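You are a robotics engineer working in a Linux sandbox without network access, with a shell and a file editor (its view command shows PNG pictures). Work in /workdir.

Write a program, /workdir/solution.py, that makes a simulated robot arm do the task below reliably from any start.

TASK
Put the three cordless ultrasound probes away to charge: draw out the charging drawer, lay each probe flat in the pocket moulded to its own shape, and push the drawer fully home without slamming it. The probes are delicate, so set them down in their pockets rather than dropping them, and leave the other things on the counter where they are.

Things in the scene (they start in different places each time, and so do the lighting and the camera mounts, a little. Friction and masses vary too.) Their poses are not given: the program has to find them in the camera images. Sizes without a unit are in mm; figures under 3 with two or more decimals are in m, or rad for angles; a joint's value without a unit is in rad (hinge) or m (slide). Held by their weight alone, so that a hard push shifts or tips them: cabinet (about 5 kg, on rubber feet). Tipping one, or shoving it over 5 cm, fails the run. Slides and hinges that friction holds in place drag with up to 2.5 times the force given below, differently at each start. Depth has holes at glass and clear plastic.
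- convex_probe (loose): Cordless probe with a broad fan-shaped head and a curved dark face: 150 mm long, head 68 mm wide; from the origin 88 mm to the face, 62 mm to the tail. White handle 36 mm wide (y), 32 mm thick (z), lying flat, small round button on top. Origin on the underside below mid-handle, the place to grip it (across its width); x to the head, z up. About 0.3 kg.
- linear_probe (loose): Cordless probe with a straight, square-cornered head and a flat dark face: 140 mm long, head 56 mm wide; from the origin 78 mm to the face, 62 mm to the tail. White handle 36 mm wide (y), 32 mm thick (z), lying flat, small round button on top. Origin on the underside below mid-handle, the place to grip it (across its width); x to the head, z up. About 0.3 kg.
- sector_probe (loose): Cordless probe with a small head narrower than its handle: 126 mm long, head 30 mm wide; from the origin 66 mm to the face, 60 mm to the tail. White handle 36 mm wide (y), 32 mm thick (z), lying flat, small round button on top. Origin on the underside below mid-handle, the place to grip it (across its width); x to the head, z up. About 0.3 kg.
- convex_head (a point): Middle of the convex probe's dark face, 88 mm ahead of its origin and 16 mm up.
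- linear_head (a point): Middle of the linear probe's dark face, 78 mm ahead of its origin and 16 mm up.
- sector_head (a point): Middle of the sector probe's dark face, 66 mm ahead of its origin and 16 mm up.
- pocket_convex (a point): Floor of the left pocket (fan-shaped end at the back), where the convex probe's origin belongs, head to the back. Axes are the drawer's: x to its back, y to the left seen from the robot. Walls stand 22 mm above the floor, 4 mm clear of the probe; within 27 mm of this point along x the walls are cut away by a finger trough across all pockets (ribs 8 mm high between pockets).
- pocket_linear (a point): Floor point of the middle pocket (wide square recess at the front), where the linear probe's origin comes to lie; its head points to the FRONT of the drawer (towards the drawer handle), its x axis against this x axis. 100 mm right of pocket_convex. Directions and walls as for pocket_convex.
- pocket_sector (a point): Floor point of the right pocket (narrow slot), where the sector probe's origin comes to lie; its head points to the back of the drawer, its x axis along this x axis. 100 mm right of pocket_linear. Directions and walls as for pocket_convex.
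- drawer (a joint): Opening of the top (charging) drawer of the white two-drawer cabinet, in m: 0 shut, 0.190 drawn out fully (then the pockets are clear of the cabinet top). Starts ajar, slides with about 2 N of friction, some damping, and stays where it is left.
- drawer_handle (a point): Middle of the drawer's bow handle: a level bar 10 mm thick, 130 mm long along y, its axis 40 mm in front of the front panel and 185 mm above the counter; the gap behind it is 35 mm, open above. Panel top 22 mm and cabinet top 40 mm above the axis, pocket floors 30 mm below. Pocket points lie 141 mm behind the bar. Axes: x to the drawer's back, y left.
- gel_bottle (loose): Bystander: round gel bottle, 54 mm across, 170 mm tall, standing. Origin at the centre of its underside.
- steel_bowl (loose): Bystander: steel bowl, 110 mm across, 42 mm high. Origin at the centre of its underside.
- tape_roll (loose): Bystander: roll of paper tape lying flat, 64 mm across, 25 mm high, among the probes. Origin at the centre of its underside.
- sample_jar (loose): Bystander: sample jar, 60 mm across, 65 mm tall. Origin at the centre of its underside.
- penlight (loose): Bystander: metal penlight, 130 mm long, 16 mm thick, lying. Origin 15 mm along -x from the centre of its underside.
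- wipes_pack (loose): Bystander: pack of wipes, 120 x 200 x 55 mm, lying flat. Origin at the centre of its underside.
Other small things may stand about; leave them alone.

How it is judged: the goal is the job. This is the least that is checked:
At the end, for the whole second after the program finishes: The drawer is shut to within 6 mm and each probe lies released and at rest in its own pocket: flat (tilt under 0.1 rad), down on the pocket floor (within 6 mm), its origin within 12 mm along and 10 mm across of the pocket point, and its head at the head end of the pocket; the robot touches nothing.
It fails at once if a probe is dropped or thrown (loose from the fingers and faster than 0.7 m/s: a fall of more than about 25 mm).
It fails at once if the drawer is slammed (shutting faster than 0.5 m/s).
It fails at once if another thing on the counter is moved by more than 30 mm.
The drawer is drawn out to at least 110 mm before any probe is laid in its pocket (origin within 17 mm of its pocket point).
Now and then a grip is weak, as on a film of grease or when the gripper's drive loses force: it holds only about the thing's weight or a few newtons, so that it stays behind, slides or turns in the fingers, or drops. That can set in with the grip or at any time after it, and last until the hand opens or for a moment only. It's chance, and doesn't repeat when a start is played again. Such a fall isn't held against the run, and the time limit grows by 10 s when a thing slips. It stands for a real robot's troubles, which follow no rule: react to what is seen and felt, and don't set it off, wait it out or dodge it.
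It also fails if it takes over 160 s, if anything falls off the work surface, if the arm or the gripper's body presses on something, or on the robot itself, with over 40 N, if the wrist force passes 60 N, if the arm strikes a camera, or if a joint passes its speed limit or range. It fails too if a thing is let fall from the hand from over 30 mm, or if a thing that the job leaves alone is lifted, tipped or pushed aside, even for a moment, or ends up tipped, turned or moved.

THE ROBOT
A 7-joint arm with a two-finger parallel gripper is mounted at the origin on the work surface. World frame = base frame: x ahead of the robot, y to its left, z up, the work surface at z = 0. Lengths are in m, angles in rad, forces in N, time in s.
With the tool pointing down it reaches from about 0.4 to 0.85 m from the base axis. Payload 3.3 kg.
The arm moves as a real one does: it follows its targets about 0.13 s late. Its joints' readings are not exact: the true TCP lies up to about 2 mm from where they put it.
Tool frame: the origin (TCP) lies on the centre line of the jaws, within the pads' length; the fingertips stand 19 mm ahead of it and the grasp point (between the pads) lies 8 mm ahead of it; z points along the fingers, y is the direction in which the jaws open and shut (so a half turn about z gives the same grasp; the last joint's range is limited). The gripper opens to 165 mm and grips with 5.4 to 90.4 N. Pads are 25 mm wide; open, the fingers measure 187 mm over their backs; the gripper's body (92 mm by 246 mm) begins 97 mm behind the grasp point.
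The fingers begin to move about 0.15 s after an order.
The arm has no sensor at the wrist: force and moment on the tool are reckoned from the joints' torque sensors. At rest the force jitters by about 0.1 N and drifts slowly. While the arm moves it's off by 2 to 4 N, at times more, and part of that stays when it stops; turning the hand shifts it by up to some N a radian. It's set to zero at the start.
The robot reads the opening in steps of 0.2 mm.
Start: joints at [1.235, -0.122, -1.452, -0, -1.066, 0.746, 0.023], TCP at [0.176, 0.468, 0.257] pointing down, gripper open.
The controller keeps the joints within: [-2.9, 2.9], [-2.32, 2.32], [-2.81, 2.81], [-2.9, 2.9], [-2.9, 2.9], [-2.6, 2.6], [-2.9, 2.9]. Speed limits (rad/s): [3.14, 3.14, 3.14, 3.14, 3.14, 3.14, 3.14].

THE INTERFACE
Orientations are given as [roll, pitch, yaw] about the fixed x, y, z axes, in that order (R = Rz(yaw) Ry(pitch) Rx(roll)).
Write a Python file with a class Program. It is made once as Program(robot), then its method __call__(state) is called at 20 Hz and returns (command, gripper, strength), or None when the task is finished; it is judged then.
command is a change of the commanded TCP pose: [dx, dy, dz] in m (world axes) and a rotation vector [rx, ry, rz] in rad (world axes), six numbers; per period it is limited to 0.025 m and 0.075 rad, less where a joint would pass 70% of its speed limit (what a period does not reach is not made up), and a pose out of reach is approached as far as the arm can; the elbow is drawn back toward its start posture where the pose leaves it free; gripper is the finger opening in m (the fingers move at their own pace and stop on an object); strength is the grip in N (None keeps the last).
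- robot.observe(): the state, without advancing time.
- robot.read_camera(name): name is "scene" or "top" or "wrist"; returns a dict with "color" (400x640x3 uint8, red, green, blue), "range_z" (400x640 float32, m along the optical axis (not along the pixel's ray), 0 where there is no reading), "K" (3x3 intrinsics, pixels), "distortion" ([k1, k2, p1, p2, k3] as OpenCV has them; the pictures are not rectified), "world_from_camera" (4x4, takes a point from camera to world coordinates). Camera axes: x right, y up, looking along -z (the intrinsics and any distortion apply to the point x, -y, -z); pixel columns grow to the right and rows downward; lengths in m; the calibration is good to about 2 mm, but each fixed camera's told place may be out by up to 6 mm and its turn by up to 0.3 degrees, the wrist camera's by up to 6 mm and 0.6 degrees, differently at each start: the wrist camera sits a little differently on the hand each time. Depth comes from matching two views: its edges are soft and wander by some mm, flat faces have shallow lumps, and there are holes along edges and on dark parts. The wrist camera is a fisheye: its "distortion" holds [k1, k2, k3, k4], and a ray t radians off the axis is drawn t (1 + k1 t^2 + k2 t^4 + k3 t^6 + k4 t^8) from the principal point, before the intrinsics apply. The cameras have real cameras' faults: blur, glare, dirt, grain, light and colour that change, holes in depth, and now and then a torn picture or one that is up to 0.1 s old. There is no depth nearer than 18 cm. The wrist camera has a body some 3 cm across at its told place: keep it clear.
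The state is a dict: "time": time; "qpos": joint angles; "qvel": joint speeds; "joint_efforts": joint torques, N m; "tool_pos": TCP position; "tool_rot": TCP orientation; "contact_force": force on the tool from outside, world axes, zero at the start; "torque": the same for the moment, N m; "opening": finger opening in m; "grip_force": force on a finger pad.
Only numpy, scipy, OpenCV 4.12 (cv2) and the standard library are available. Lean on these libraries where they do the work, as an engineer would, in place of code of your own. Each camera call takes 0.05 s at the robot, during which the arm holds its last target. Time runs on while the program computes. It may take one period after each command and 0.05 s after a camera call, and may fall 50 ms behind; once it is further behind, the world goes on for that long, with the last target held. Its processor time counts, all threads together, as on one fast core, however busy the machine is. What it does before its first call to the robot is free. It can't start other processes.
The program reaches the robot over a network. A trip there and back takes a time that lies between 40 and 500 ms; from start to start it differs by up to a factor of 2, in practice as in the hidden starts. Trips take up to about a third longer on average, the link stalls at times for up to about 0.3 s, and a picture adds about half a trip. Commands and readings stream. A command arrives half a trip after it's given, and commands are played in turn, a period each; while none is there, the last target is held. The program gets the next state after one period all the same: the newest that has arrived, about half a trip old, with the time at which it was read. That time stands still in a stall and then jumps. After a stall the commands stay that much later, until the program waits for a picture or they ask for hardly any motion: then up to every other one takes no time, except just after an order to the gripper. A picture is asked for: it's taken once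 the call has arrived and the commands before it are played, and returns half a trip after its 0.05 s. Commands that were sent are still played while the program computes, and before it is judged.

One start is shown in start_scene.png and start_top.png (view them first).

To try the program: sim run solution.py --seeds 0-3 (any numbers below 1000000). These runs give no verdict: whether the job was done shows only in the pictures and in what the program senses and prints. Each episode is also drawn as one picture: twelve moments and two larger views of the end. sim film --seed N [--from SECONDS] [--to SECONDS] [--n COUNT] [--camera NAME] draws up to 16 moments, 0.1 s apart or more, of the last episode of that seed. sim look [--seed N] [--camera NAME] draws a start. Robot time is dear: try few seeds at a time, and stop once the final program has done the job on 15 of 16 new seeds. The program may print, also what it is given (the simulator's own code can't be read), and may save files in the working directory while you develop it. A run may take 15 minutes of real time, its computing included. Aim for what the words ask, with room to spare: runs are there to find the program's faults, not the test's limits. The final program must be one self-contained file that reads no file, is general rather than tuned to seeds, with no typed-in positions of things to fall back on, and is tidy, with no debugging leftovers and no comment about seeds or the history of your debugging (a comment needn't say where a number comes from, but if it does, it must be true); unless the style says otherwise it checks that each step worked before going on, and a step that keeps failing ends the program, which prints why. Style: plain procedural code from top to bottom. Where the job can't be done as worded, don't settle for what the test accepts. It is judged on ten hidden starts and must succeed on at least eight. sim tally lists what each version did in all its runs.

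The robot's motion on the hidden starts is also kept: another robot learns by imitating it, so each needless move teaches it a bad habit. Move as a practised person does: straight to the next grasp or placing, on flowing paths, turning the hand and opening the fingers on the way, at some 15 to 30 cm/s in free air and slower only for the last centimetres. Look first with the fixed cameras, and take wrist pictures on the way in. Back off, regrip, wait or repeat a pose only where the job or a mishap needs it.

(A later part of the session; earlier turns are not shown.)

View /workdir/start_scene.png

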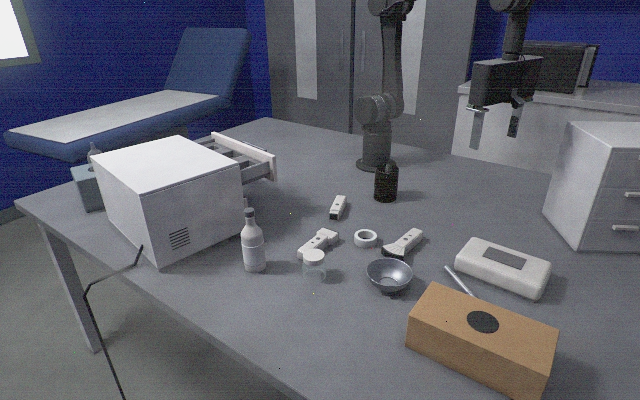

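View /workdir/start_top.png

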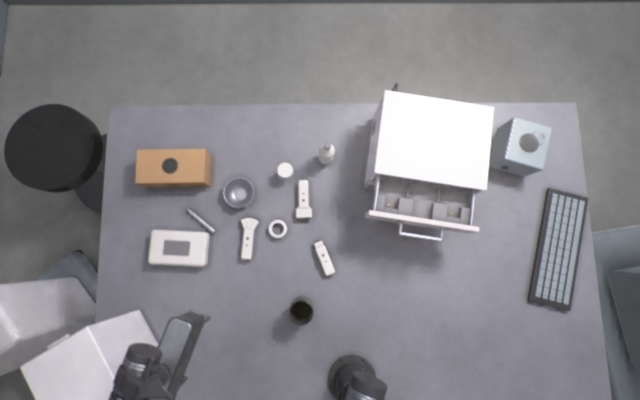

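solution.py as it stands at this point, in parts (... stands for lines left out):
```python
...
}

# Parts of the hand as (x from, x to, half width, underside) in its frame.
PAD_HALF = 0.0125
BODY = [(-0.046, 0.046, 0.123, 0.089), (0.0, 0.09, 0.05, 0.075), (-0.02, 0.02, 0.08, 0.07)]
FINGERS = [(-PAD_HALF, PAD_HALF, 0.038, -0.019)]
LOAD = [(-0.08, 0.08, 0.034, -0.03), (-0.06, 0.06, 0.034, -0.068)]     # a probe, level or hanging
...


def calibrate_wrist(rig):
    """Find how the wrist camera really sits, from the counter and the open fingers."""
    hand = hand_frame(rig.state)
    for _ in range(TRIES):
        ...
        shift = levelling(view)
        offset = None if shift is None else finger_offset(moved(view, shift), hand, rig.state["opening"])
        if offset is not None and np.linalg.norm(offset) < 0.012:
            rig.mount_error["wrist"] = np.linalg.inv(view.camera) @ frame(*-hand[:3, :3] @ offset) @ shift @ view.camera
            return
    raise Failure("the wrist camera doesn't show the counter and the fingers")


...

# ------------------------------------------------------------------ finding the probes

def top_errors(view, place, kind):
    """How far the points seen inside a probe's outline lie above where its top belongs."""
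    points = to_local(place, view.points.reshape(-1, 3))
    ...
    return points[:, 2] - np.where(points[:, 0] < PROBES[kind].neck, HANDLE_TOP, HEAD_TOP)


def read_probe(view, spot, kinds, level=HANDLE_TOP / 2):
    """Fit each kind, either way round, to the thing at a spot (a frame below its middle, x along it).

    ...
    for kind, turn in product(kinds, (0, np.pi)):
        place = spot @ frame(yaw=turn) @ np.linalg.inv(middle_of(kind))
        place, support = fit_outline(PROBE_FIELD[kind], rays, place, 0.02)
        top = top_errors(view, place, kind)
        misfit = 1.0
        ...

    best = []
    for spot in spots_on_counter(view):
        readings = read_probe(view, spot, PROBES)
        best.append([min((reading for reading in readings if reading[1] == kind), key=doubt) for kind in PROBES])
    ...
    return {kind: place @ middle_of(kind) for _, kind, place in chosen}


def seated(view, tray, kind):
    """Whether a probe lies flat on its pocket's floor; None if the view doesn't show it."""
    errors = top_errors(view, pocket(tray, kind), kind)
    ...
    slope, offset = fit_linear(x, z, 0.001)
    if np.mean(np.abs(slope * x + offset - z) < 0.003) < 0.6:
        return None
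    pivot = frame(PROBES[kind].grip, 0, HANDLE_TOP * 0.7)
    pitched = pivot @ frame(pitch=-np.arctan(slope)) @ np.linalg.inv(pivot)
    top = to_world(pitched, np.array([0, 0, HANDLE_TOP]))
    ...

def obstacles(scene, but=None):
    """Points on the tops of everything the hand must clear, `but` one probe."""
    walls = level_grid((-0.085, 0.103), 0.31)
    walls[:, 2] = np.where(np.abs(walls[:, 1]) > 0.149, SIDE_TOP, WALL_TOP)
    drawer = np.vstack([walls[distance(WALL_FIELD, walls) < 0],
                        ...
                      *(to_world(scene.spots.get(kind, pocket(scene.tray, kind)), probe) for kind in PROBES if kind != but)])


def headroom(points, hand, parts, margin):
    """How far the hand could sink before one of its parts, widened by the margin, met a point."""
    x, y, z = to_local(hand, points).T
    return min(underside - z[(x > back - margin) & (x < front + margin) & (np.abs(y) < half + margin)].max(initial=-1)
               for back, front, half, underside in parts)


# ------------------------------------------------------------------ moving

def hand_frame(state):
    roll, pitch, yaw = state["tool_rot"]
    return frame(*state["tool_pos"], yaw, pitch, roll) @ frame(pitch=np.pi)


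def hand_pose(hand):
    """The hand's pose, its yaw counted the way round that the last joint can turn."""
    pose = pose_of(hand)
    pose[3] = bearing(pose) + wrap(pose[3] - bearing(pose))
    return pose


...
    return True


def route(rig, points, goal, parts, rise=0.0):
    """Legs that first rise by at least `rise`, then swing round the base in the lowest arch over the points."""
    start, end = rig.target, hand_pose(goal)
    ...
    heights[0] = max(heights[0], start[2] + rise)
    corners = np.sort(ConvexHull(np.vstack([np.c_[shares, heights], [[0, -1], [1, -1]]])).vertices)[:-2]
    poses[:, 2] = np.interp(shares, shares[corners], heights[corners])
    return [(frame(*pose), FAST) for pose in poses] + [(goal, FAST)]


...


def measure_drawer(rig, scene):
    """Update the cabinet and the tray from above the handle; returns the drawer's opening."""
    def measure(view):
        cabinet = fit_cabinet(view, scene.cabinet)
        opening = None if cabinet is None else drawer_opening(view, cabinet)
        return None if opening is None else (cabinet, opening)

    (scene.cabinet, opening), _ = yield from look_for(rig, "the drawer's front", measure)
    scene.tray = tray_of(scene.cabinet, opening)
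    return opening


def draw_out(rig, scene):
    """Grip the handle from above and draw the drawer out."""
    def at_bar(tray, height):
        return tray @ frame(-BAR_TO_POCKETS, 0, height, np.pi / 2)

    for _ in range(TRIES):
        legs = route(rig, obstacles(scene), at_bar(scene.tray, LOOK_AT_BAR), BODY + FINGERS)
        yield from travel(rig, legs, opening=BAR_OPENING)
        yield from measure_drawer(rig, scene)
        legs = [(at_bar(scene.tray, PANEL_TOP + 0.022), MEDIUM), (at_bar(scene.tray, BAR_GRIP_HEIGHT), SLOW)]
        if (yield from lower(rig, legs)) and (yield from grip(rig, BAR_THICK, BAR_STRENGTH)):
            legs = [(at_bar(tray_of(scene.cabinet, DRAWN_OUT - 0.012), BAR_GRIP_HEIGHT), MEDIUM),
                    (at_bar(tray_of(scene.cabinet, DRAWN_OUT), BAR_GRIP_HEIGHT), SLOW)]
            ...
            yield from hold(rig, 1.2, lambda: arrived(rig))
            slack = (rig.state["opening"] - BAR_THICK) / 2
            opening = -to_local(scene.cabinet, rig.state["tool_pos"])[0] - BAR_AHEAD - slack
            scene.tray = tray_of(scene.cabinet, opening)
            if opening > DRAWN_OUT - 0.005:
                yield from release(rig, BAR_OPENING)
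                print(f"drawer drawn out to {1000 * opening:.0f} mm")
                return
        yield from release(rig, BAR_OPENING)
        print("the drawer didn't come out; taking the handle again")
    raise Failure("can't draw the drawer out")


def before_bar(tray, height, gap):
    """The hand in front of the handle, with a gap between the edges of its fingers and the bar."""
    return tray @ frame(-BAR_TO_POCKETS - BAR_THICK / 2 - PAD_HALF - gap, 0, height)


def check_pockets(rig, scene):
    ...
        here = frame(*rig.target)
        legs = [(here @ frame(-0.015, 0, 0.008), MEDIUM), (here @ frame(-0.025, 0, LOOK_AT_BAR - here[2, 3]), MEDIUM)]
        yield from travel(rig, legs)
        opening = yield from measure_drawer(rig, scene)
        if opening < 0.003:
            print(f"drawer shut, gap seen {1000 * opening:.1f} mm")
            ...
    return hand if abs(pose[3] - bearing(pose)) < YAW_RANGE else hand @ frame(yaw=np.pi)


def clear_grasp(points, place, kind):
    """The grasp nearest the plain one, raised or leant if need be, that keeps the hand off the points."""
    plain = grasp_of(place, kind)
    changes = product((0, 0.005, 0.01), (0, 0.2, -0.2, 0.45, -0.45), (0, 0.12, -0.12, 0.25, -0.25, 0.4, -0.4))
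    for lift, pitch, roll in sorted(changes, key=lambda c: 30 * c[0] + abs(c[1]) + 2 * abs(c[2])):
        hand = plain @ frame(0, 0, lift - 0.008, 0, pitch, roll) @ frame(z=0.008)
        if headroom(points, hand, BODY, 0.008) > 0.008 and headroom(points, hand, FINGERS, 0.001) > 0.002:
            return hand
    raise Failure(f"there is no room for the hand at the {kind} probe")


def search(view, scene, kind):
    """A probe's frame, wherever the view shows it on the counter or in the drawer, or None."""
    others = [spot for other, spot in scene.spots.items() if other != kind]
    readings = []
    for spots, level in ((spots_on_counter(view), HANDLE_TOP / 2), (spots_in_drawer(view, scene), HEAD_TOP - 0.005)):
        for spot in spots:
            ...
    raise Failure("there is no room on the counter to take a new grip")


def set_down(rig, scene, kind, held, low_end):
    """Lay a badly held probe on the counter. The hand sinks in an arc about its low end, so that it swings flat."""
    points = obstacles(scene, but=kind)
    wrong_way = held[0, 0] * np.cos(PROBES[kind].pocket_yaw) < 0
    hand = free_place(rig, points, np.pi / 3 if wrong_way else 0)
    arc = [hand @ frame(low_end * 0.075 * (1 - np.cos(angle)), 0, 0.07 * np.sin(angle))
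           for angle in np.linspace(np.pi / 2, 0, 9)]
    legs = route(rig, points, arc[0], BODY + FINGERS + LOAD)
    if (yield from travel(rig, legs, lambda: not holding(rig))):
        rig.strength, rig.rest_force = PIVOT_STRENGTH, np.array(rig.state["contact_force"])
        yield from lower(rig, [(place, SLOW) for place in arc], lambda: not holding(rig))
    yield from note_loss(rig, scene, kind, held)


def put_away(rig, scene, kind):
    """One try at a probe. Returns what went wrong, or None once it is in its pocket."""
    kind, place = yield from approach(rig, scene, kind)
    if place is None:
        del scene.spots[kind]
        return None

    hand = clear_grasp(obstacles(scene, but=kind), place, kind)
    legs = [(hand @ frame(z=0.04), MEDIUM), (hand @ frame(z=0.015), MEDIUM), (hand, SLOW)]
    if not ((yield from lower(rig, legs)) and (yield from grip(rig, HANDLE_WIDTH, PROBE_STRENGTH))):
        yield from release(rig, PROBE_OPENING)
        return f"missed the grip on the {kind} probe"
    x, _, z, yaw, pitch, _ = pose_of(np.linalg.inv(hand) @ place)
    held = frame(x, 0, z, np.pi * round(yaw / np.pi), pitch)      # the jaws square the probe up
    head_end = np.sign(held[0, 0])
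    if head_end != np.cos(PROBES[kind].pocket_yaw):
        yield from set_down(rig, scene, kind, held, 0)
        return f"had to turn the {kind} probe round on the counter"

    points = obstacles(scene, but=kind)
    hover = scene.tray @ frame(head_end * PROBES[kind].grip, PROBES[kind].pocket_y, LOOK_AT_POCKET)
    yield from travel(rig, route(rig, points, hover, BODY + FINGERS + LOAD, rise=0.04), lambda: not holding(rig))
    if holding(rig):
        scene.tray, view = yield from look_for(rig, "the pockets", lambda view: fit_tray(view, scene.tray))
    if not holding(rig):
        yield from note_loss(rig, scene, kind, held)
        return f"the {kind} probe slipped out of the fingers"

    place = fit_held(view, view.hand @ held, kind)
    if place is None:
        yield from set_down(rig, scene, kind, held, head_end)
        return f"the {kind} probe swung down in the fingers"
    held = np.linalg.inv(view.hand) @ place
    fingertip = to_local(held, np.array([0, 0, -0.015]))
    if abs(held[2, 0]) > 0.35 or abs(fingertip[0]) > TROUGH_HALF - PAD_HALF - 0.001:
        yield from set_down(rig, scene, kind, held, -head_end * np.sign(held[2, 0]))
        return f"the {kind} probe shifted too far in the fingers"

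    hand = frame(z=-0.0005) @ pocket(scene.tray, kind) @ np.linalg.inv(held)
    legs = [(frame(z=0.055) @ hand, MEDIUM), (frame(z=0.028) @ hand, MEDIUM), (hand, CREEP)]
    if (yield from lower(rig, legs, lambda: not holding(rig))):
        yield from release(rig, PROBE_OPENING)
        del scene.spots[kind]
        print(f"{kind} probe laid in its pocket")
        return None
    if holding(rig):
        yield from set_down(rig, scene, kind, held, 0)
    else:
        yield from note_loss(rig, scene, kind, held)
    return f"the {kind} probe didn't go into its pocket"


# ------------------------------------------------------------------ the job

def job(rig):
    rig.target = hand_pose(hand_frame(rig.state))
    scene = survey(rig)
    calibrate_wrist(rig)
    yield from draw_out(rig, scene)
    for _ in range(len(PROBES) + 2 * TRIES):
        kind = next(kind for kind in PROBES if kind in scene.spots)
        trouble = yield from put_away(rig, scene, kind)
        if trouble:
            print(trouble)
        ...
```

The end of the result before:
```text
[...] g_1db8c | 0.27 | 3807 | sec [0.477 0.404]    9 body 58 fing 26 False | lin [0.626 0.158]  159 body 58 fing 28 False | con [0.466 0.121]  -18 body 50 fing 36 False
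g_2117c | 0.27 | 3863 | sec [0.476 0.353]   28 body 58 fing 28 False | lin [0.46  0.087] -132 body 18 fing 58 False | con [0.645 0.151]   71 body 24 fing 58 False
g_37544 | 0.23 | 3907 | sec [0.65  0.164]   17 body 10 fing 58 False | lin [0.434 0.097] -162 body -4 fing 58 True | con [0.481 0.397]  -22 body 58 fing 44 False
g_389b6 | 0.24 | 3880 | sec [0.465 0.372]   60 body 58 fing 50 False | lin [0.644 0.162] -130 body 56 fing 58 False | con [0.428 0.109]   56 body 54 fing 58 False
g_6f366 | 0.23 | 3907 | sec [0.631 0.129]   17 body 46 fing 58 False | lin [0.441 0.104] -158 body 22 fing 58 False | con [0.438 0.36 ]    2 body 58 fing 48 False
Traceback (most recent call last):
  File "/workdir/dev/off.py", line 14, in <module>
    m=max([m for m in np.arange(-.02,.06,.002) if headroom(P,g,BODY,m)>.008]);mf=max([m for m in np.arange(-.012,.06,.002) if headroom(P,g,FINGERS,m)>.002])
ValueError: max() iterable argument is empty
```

```bash
cd /workdir; cat > dev/off.py <<'E'
import sys,glob,pickle,time;sys.path.insert(0,'/workdir')
from solution import *
np.set_printoptions(precision=3,suppress=True,linewidth=170)
class Fake:
    def __init__(s,d):s.d=d
    def read_camera(s,n):return s.d[n]
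rays={};ims=[]
for f in sorted(glob.glob('data/g*.pkl')):
    d=pickle.load(open(f,'rb'));rig=Program(Fake(d)).rig;rig.state=d['st'];rig.rays=rays;t=time.process_time()
    sc=survey(rig);calibrate_wrist(rig);t=time.process_time()-t
    sc.tray=tray_of(sc.cabinet,.187);o=[]
    im=np.zeros((500,640,3),np.uint8);px=lambda P:np.c_[400-P[:,1]*600,560-P[:,0]*600].astype(np.int32)
    P=obstacles(sc);P=P[np.argsort(P[:,2])]
    for q,z in zip(px(P),P[:,2]):cv2.circle(im,tuple(map(int,q)),2,cv2.applyColorMap(np.uint8([[min(z,.25)*1000]]),cv2.COLORMAP_TURBO)[0,0].tolist(),-1)
    for k in PROBES:
        pl=sc.spots[k]@np.linalg.inv(middle_of(k));P=obstacles(sc,k);g=grasp_of(pl,k)
        m=max([m for m in np.arange(-.04,.06,.002) if headroom(P,g,BODY,m)>.008]);mf=max([m for m in np.arange(-.012,.06,.002) if headroom(P,g,FINGERS,m)>.002])
        c=pose_of(np.linalg.inv(g)@clear_grasp(P,pl,k))[[2,4,5]]
        o.append(f"{k[:3]} {np.degrees(pose_of(pl)[3]):4.0f} body{m*1000:3.0f} fing{mf*1000:3.0f} {c if np.abs(c).max()>1e-4 else ''}")
        cv2.polylines(im,[px(to_world(g,np.array([[.046,.123,0],[.046,-.123,0],[-.046,-.123,0],[-.046,.123,0]])))],True,(255,255,255))
    print(f[5:12],round(t,2),*o,sep=' | ')
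    if f[7:12] in('37544','9ac4b','d54e0','c8100'):ims.append(im)
cv2.imwrite('pics/a.png',np.vstack([np.hstack(ims[:2]),np.hstack(ims[2:])]))
E
OMP_NUM_THREADS=1 python3 dev/off.py
```

View /workdir/pics/a.png

```text
g0.pkl | 0.29 | sec    3 body 36 fing 58  | lin -159 body 58 fing 58  | con   51 body 58 fing 58 
g1.pkl | 0.27 | sec   -7 body 58 fing 38  | lin -175 body 58 fing 44  | con   34 body 28 fing 58 
g2.pkl | 0.22 | sec   -4 body 58 fing 56  | lin -129 body 58 fing 48  | con   56 body 36 fing 58 
g3.pkl | 0.27 | sec   59 body 58 fing 58  | lin -123 body 26 fing 52  | con   31 body 10 fing 58 
g_047aa | 0.27 | sec -110 body 28 fing 46  | lin -163 body 24 fing 58  | con   56 body 58 fing 34 
g_05a3d | 0.22 | sec   26 body 58 fing 30  | lin  167 body 46 fing 34  | con   64 body 44 fing 58 
g_1064a | 0.28 | sec  -14 body 58 fing 58  | lin  160 body 36 fing 58  | con   44 body 58 fing 48 
g_1db8c | 0.27 | sec    9 body 58 fing 26  | lin  159 body 58 fing 28  | con  -18 body 50 fing 36 
g_2117c | 0.26 | sec   28 body 58 fing 28  | lin -132 body 18 fing 58  | con   71 body 24 fing 58 
g_37544 | 0.22 | sec   17 body 10 fing 58  | lin -162 body -4 fing 58 [-0.    0.   -0.12] | con  -22 body 58 fing 44 
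g_389b6 | 0.24 | sec   60 body 58 fing 50  | lin -130 body 56 fing 58  | con   56 body 54 fing 58 
g_6f366 | 0.23 | sec   17 body 46 fing 58  | lin -158 body 22 fing 58  | con    2 body 58 fing 48 
g_9ac4b | 0.23 | sec   76 body 58 fing 50  | lin -175 body-30 fing 42 [-0.001 -0.45   0.   ] | con   53 body 42 fing 58 
g_c8100 | 0.28 | sec   77 body 58 fing 58  | lin -113 body 22 fing 58  | con   11 body 58 fing 58 
g_d54e0 | 0.29 | sec    1 body 58 fing 48  | lin -140 body 32 fing 58  | con   24 body 46 fing 58 
g_df301 | 0.23 | sec   43 body 58 fing 58  | lin -138 body 34 fing 58  | con   70 body 50 fing 38
```

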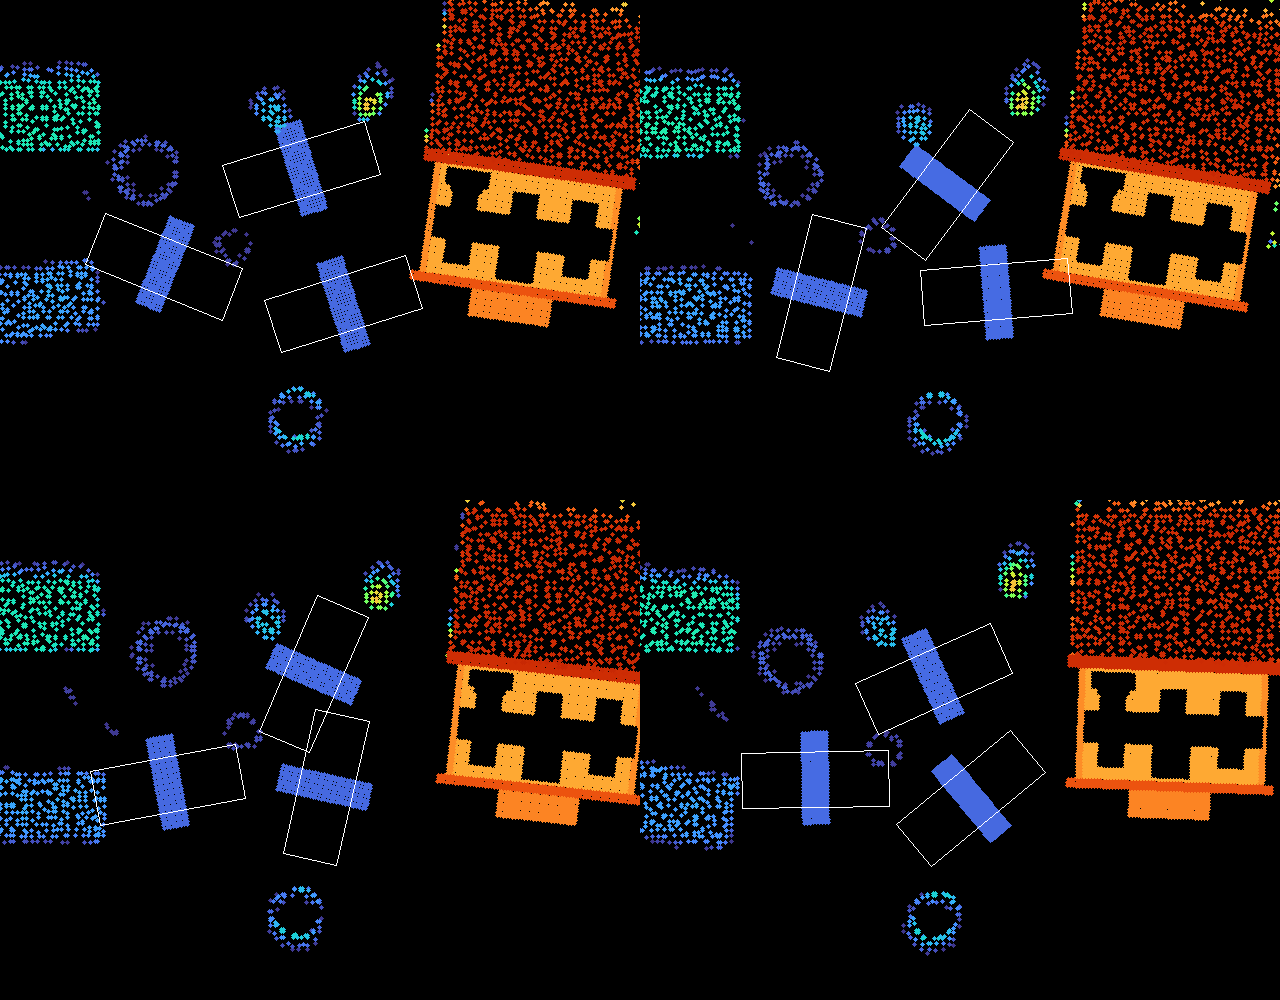

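```bash
cd /workdir; cat > dev/ed.py <<'E'
def edit(*pairs,f='/workdir/solution.py'):
    s=open(f).read()
    for a,b in pairs:
        if isinstance(a,tuple):
            i=s.index(a[0]);j=s.index(a[1],i+1);s=s[:i]+b+s[j:]
        else:
            assert s.count(a)==1,(s.count(a),a);s=s.replace(a,b)
    open(f,'w').write(s)
E
cat > dev/e1.py <<'E'
from ed import edit
edit((("def headroom(","# ------------------------------------------------------------------ moving"),'''def headroom(points, hand, parts, margin):
    """How far the hand could sink straight down before one of its parts, widened by the margin, met a point."""
    points = to_local(hand, points[np.abs(points[:, :2] - hand[:2, 3]).max(axis=1) < 0.22])
    up = hand[2, :3] + 1e-9
    room = 1.0
    for back, front, half, underside in parts:
        first = ([back - margin, -half - margin, underside] - points) / up
        second = ([front + margin, half + margin, HAND_TOP] - points) / up
        entry, leave = np.minimum(first, second).max(axis=1), np.maximum(first, second).min(axis=1)
        room = entry[entry < leave].min(initial=room)
    return room


def fits(points, hand, margin):
    """Whether the hand can come straight down to a frame, its body keeping a margin from the points."""
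    return headroom(points, hand, BODY, margin) > margin and headroom(points, hand, FINGERS, 0.0015) > 0.003


'''),
("PAD_HALF = 0.0125\n","PAD_HALF, HAND_TOP = 0.0125, 0.25\n"),
("level_grid((-0.085, 0.103), 0.31)","level_grid((-0.0875, 0.103), 0.31)"),
(("def clear_grasp(","def search("),'''def clear_grasp(points, place, kind):
    """The grasp nearest the plain one, leant or raised if need be, that keeps the hand off the points."""
    x, y = place[:2, 3]
    points = np.vstack([points, level_grid((-0.05, 0.051), 0.1) + [x, y, 0]])
    plain = grasp_of(place, kind)
    changes = product((0, 0.005, 0.01), (0, -0.15, 0.15, -0.3, -0.45), (0, 0.1, -0.1, 0.2, -0.2, 0.35, -0.35))
    changes = sorted(changes, key=lambda change: np.abs(change) @ [30, 1, 3])
    for margin, (lift, pitch, roll) in product((0.012, 0.005), changes):
        hand = plain @ frame(0, 0, lift - PADS_AHEAD, 0, pitch, roll) @ frame(z=PADS_AHEAD)
        if fits(points, hand, margin):
            return hand
    raise Failure(f"there is no room for the hand at the {kind} probe")


'''),
("PAD_HALF, HAND_TOP = 0.0125, 0.25","PAD_HALF, PADS_AHEAD, HAND_TOP = 0.0125, 0.008, 0.25"),
("pivot = frame(PROBES[kind].grip, 0, HANDLE_TOP * 0.7)","pivot = frame(PROBES[kind].grip, 0, GRIP_HEIGHT - PADS_AHEAD)"),
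("def seated(",'''def refine_spots(view, spots):
    """Correct the spots, and above all which end is the head, of the probes that a wrist view shows clearly."""
    for kind, spot in spots.items():
        (misfit, _, place), (reverse, _, _) = sorted(read_probe(view, spot, [kind]), key=lambda reading: reading[0])
        if misfit < min(0.2, reverse - 0.05):
            spots[kind] = place @ middle_of(kind)


def seated('''),
('"""Find how the wrist camera really sits, from the counter and the open fingers."""','"""Find how the wrist camera really sits, from the counter and the open fingers; returns the corrected view."""'),
('''            rig.mount_error["wrist"] = np.linalg.inv(view.camera) @ frame(*-hand[:3, :3] @ offset) @ shift @ view.camera
            return
''','''            shift = frame(*-hand[:3, :3] @ offset) @ shift
            rig.mount_error["wrist"] = np.linalg.inv(view.camera) @ shift @ view.camera
            return moved(view, shift)
'''),
("    calibrate_wrist(rig)\n    yield","    refine_spots(calibrate_wrist(rig), scene.spots)\n    yield"),
("returns the drawer's opening.\"\"\"\n    def measure","returns the drawer's opening and the view.\"\"\"\n    def measure"),
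("(scene.cabinet, opening), _ = yield","(scene.cabinet, opening), view = yield"),
("    scene.tray = tray_of(scene.cabinet, opening)\n    return opening\n",'''    scene.tray = tray_of(scene.cabinet, opening)
    return opening, view


def align_scene(rig, scene):
    """Look at the drawer from above its handle, and shift what the top camera saw to match."""
    rough = scene.tray
    opening, view = yield from measure_drawer(rig, scene)
    tray = fit_tray(view, scene.tray)
    if tray is not None:
        scene.cabinet = scene.cabinet @ frame(y=to_local(scene.tray, tray[:3, 3])[1])
        scene.tray = tray_of(scene.cabinet, opening)
    scene.things += (scene.tray - rough)[:3, 3]
    refine_spots(view, scene.spots)
'''),
("        yield from measure_drawer(rig, scene)\n        legs","        yield from align_scene(rig, scene)\n        legs"),
("        opening = yield from measure_drawer","        opening, _ = yield from measure_drawer"),
("def route(rig, points, goal, parts, rise=0.0):","def route(rig, points, goal, parts, rise=0.0, speed=FAST):"),
("[(frame(*pose), FAST) for pose in poses] + [(goal, FAST)]","[(frame(*pose), speed) for pose in poses] + [(goal, speed)]"),
("def set_down(rig, scene, kind, held, low_end):","def set_down(rig, scene, kind, held):"),
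("    arc = [hand @","    low_end = -np.sign(held[0, 0] * held[2, 0]) if abs(held[2, 0]) > 0.15 else 0\n    arc = [hand @"),
(("    hand = clear_grasp(obstacles(scene, but=kind), place, kind)","# ------------------------------------------------------------------ the job"),'''    points = obstacles(scene, but=kind)
    hand = clear_grasp(points, place, kind)
    legs = route(rig, points, frame(z=0.04) @ hand, BODY, speed=MEDIUM) + [(frame(z=0.015) @ hand, MEDIUM), (hand, SLOW)]
    if not ((yield from lower(rig, legs)) and (yield from grip(rig, HANDLE_WIDTH, PROBE_STRENGTH))):
        yield from release(rig, PROBE_OPENING)
        return f"missed the grip on the {kind} probe"
    x, _, z, yaw, pitch, _ = pose_of(np.linalg.inv(hand) @ place)
    held = frame(x, 0, z, np.pi * round(yaw / np.pi), pitch)      # the jaws square the probe up
    if held[0, 0] * np.cos(PROBES[kind].pocket_yaw) < 0:
        yield from set_down(rig, scene, kind, held)
        return f"had to turn the {kind} probe round on the counter"

    hover = frame(z=LOOK_AT_POCKET - FLOOR - GRIP_HEIGHT) @ pocket(scene.tray, kind) @ np.linalg.inv(held)
    yield from travel(rig, route(rig, points, hover, BODY + FINGERS + LOAD, rise=0.04), lambda: not holding(rig))
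    if holding(rig):
        scene.tray, view = yield from look_for(rig, "the pockets", lambda view: fit_tray(view, scene.tray))
    if not holding(rig):
        yield from note_loss(rig, scene, kind, held)
        return f"the {kind} probe slipped out of the fingers"

    place = fit_held(view, view.hand @ held, kind)
    if place is None:
        yield from set_down(rig, scene, kind, held @ frame(pitch=1.0))
        return f"the {kind} probe swung down in the fingers"
    held = np.linalg.inv(view.hand) @ place
    hand = frame(z=-0.0005) @ pocket(scene.tray, kind) @ np.linalg.inv(held)
    if abs(held[2, 0]) > 0.6 or not fits(obstacles(scene, but=kind), hand, 0.005):
        yield from set_down(rig, scene, kind, held)
        return f"the {kind} probe shifted too far in the fingers"

    legs = [(frame(z=0.055) @ hand, MEDIUM), (frame(z=0.028) @ hand, MEDIUM), (hand, CREEP)]
    if (yield from lower(rig, legs, lambda: not holding(rig))):
        yield from release(rig, PROBE_OPENING)
        del scene.spots[kind]
        print(f"{kind} probe laid in its pocket")
        return None
    if holding(rig):
        yield from set_down(rig, scene, kind, held)
    else:
        yield from note_loss(rig, scene, kind, held)
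    return f"the {kind} probe didn't go into its pocket"


'''))
E
python3 dev/e1.py; sed -i 's/calibrate_wrist(rig);/refine_spots(calibrate_wrist(rig),sc.spots);/' dev/off.py; OMP_NUM_THREADS=1 python3 dev/off.py
cat > dev/trace.py <<'E'
# development wrapper: runs solution.py, logging states, pictures and fits
import pickle, hashlib, builtins, time
import numpy as np
np.set_printoptions(precision=1,suppress=True,linewidth=170)
G={'__name__':'sol'}
exec(compile(open('/workdir/solution.py').read(),'solution.py','exec'),G)
REC={'log':[],'pics':[],'ev':[]}
CUR={}
def say(*a): builtins.print(f"{CUR['rig'].state['time']:5.1f}",*a)
G['print']=say
def mm(M):
    p=G['pose_of'](M);return np.r_[p[:3]*1000,np.degrees(p[3:])]
def spy(name,show):
    f=G[name]
    def g(*a,**k):
        r=f(*a,**k);show(r,*a);REC['ev'].append((name,len(REC['pics']),[x for x in a if isinstance(x,(np.ndarray,str)) and np.size(x)<20],r));return r
    G[name]=g
spy('fit_tray',lambda r,v,t:say('   tray',None if r is None else mm(np.linalg.inv(t)@r)[:4]))
spy('fit_held',lambda r,v,p,k:say('   held',k,None if r is None else mm(np.linalg.inv(p)@r)[[0,2,4]]))
spy('seated',lambda r,v,t,k:say('   seated',k,r,np.percentile(G['top_errors'](v,G['pocket'](t,k),k),[5,50,95])*1000 if r is not None else ''))
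spy('clear_grasp',lambda r,P,p,k:say('   grasp',k,mm(p)[:4],'lean',mm(np.linalg.inv(G['grasp_of'](p,k))@r)[[2,4,5]]))
spy('search',lambda r,v,s,k:say('   search',k,None if r is None else mm(r)))
spy('read_probe',lambda r,v,s,k,*a:CUR['rig'].state['time']>8 and say('   read',' '.join(f"{k[:3]}{m:.2f}" for m,k,_ in r)))
class Rob:
    def __init__(s,r):s.r=r
    def observe(s):return s.r.observe()
    def read_camera(s,n):
        d=s.r.read_camera(n);REC['pics'].append((n,d,s.r.observe()));return d
class Program:
    def __init__(s,robot):
        s.p=G['Program'](Rob(robot));CUR['rig']=s.p.rig
    def __call__(s,st):
        try:c=s.p(st)
        except Exception:
            import traceback;builtins.print(traceback.format_exc());c=None
        r=s.p.rig;REC['log'].append((st,None if r.target is None else r.target.copy(),r.opening))
        if c is None:
            REC['mount']=r.mount_error
            k=hashlib.md5(REC['pics'][0][1]['color'].tobytes()).hexdigest()[:5]
            pickle.dump(REC,open(f'/workdir/data/r_{k}.pkl','wb'));say('saved',k)
        return c
E
sim run dev/trace.py --seeds 0-1
```

```text
g0.pkl | 0.31 | sec    3 body 36 fing 58  | lin -161 body 58 fing 58  | con   49 body 58 fing 58 
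g1.pkl | 0.31 | sec   -7 body 58 fing 36  | lin -171 body 58 fing 46  | con   34 body 28 fing 58 
g2.pkl | 0.26 | sec   -4 body 58 fing 52  | lin -129 body 58 fing 52  | con   56 body 36 fing 58 
g3.pkl | 0.32 | sec   62 body 58 fing 58  | lin -121 body 30 fing 52  | con   31 body 10 fing 58 [-0.    0.15 -0.  ]
g_047aa | 0.32 | sec   72 body 30 fing 42  | lin -163 body 24 fing 58  | con   62 body 58 fing 32 
g_05a3d | 0.27 | sec   28 body 58 fing 32  | lin  165 body 48 fing 32  | con   64 body 46 fing 58 
g_1064a | 0.31 | sec  -14 body 58 fing 58  | lin  160 body 36 fing 58  | con   44 body 58 fing 48 
g_1db8c | 0.3 | sec    9 body 58 fing 28  | lin  158 body 58 fing 28  | con  -18 body 50 fing 32 
g_2117c | 0.33 | sec   26 body 58 fing 30  | lin -132 body 18 fing 58  | con   70 body 26 fing 58 
g_37544 | 0.29 | sec   16 body 12 fing 58  | lin -162 body -4 fing 58 [-0.   0.  -0.2] | con  -19 body 58 fing 44 
g_389b6 | 0.3 | sec   62 body 58 fing 54  | lin -132 body 58 fing 58  | con   56 body 52 fing 58 
g_6f366 | 0.27 | sec   17 body 48 fing 58  | lin -158 body 22 fing 58  | con   -0 body 58 fing 52 
g_9ac4b | 0.3 | sec   74 body 58 fing 58  | lin -175 body-30 fing 42 [-0.001 -0.45  -0.1  ] | con   57 body 36 fing 52 
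g_c8100 | 0.33 | sec   77 body 58 fing 58  | lin -114 body 26 fing 58  | con   10 body 58 fing 58 
g_d54e0 | 0.34 | sec   -1 body 58 fing 46  | lin -140 body 32 fing 58  | con   21 body 44 fing 58 
g_df301 | 0.28 | sec   42 body 58 fing 58  | lin -137 body 34 fing 58  | con   70 body 50 fing 44 
seed 0: ran (64.53 s, 1.0 s of it while the program computed)
  peaks (forces smoothed over 0.04 s; joint_speed as a share of its limit): {'wrist_N': 10.74, 'joint_speed': 0.23}
  printed:
      6.4    tray [ 0.7 -3.   0.2 -0.2]
     11.2 drawer drawn out to 186 mm
     15.2    read lin0.33 lin0.37 con0.33 con0.40 sec0.05 sec0.21
     15.2    grasp sector [432.9 388.1   0.   61.5] lean [0. 0. 0.]
     19.4 the sector probe slipped out of the fingers
     21.6    read lin0.35 lin0.30 con0.30 con0.26 sec0.04 sec0.19
     21.6    grasp sector [433.  384.9   0.   61.3] lean [0. 0. 0.]
     29.4    tray [-1.  -0.7 -0.2 -0.1]
     29.4    held sector [-0.3  0.5  0.7]
     31.8 sector probe laid in its pocket
     35.6    read lin0.04 lin0.30 con0.12 con0.33
     35.6    grasp linear [ 648.7  171.4    0.  -118.9] lean [0. 0. 0.]
     41.7    tray [0.6 0.2 0.1 0. ]
     41.7    held linear [ 0.1  0.8 -0.2]
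     44.2 linear probe laid in its pocket
     47.3    read con0.04 con0.37
     47.3    grasp convex [462.8 106.4   0.   30.4] lean [0. 0. 0.]
     53.2    tray [ 0.9  0.  -0.  -0. ]
     53.2    held convex [ 0.  0. -0.]
     55.7 convex probe laid in its pocket
     58.1    tray [ 0.2  1.6 -0.   0. ]
     58.1    seated sector True [-0.8  0.2  1. ]
     58.1    seated linear True [-0.7 -0.   0.8]
     58.1    seated convex True [-1.  -0.2  0.5]
     62.9 drawer shut, gap seen 1.7 mm
     62.9 saved dcdb3
seed 1: ran (52.63 s, 0.82 s of it while the program computed)
  peaks (forces smoothed over 0.04 s; joint_speed as a share of its limit): {'wrist_N': 13.72, 'joint_speed': 0.51}
  printed:
      5.8    tray [ 1.7 -5.7  0.8  0.1]
      9.9 drawer drawn out to 186 mm
     13.2    read sec0.03 sec0.15 lin0.32 lin0.31 con0.29 con0.37
     13.2    grasp sector [603.3 168.3   0.   -9.4] lean [0. 0. 0.]
     19.2    tray [-1.9  0.8  0.3 -0.2]
     19.2    held sector [-0.3  0.8  0.7]
     21.5 sector probe laid in its pocket
     25.5    read lin0.02 lin0.27 con0.11 con0.33
     25.5    grasp linear [ 470.9  366.6    0.  -171.4] lean [0. 0. 0.]
     31.7    tray [ 0.8 -0.3  0.3  0. ]
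     31.7    held linear [ 0.   1.4 -0.1]
     33.9 linear probe laid in its pocket
     36.7    read con0.02 con0.32
     36.7    grasp convex [438.1 117.2   0.   31.1] lean [0. 0. 0.]
     42.2    tray [ 0.6 -0.7 -0.   0.1]
     42.2    held convex [-0.   1.2  0.1]
     44.3 convex probe laid in its pocket
     46.6    tray [ 0.6  2.3 -0.1  0. ]
     46.6    seated sector True [-0.8  0.2  1. ]
     46.6    seated linear True [-0.5  0.1  0.9]
     46.6    seated convex True [-1.2 -0.3  0.5]
     51.1 drawer shut, gap seen 1.5 mm
     51.1 saved da8cc
seed 0 drawn, picture: /workdir/pics/film_19_0.png
seed 1 drawn, picture: /workdir/pics/film_19_1.png
2 run
```

View /workdir/pics/film_19_0.png

```bash
cd /workdir; cat > dev/plot.py <<'E'
import sys,pickle,numpy as np,cv2
R=pickle.load(open(f'/workdir/data/r_{sys.argv[1]}.pkl','rb'));L=R['log']
a,b=(float(sys.argv[2]),float(sys.argv[3])) if len(sys.argv)>2 else (0,L[-1][0]['time'])
t=np.array([s['time'] for s,_,_ in L]);P=np.array([s['tool_pos'] for s,_,_ in L]);F=np.array([s['contact_force'] for s,_,_ in L])
k=np.r_[True,np.diff(t)>.01];t,P,F=t[k],P[k],F[k];o=np.array([[s['opening']*1000,s['grip_force']] for s,_,_ in L])[k]
q=np.array([s['qpos'][6] for s,_,_ in L])[k]
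v=np.r_[0,np.linalg.norm(np.diff(P,axis=0),axis=1)/np.diff(t)]
W=1900;ims=[]
for name,Y,lo,hi in [('z',P[:,2:],0,.32),('speed',v[:,None],0,.4),('force xyz=bgr',F,-20,20),('opening, grip',o,0,70),('q7',q[:,None],-3,3)]:
    im=np.full((220,W,3),255,np.uint8)
    for s in np.arange(np.ceil(a),b):
        x=int((s-a)/(b-a)*W);cv2.line(im,(x,0),(x,220),(225,)*3)
        if s%2==0:cv2.putText(im,str(int(s)),(x,215),0,.4,(0,0,0))
    for y in (55,110,165):cv2.line(im,(0,y),(W,y),(225,)*3)
    for _,_,st in R['pics']:x=int((st['time']-a)/(b-a)*W);cv2.line(im,(x,0),(x,25),(255,0,255),2)
    for j in range(Y.shape[1]):cv2.polylines(im,[np.c_[(t-a)/(b-a)*W,220-(Y[:,j]-lo)/(hi-lo)*220].astype(np.int32)],False,[(255,0,0),(0,150,0),(0,0,255)][j],1,cv2.LINE_AA)
    cv2.putText(im,f'{name} {lo}..{hi}',(5,15),0,.5,(0,0,0));im[-1]=0;ims.append(im)
cv2.imwrite('/workdir/pics/p.png',np.vstack(ims))
E
python3 dev/plot.py dcdb3; sim tally
```

View /workdir/pics/p.png

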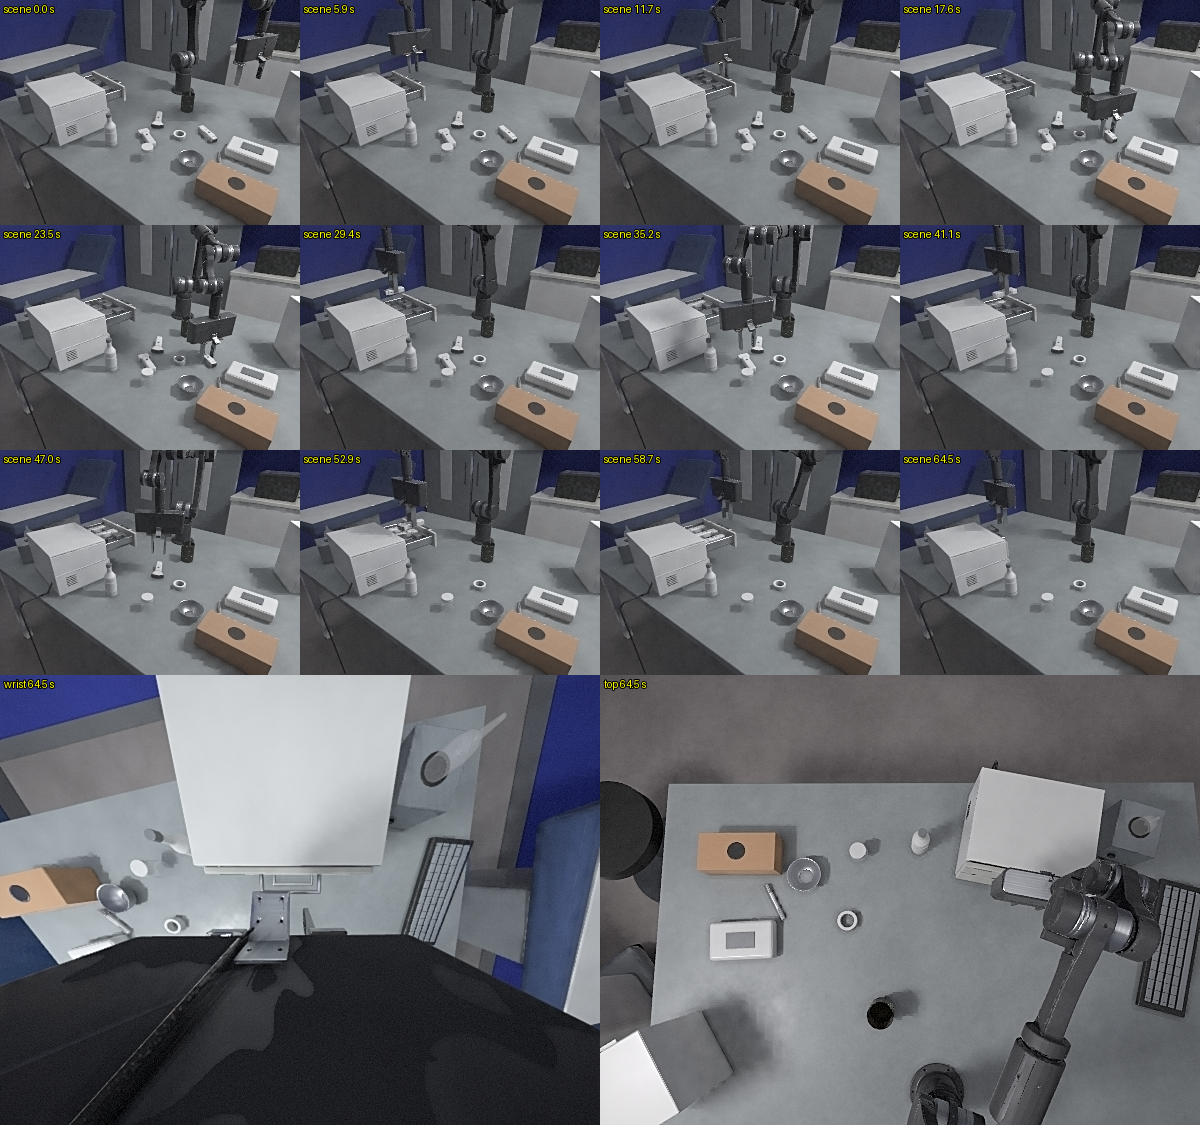

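```text
version 1, dev/grab.py: 4 runs, on seeds 0-3; peak wrist force 0 N, highest fall 0 mm, largest shift of a thing to be left alone 0 mm
version 2, dev/ex1.py: 1 runs, on seeds 0; peak wrist force 19 N, highest fall 0 mm, largest shift of a thing to be left alone 0 mm
version 3, dev/grab.py: 12 runs, on seeds 4-15; peak wrist force 0 N, highest fall 0 mm, largest shift of a thing to be left alone 0 mm
version 4, dev/trace.py: 2 runs, on seeds 0-1; peak wrist force 14 N, highest fall 0 mm, largest shift of a thing to be left alone 0 mm
The program as it stands hasn't run.
```

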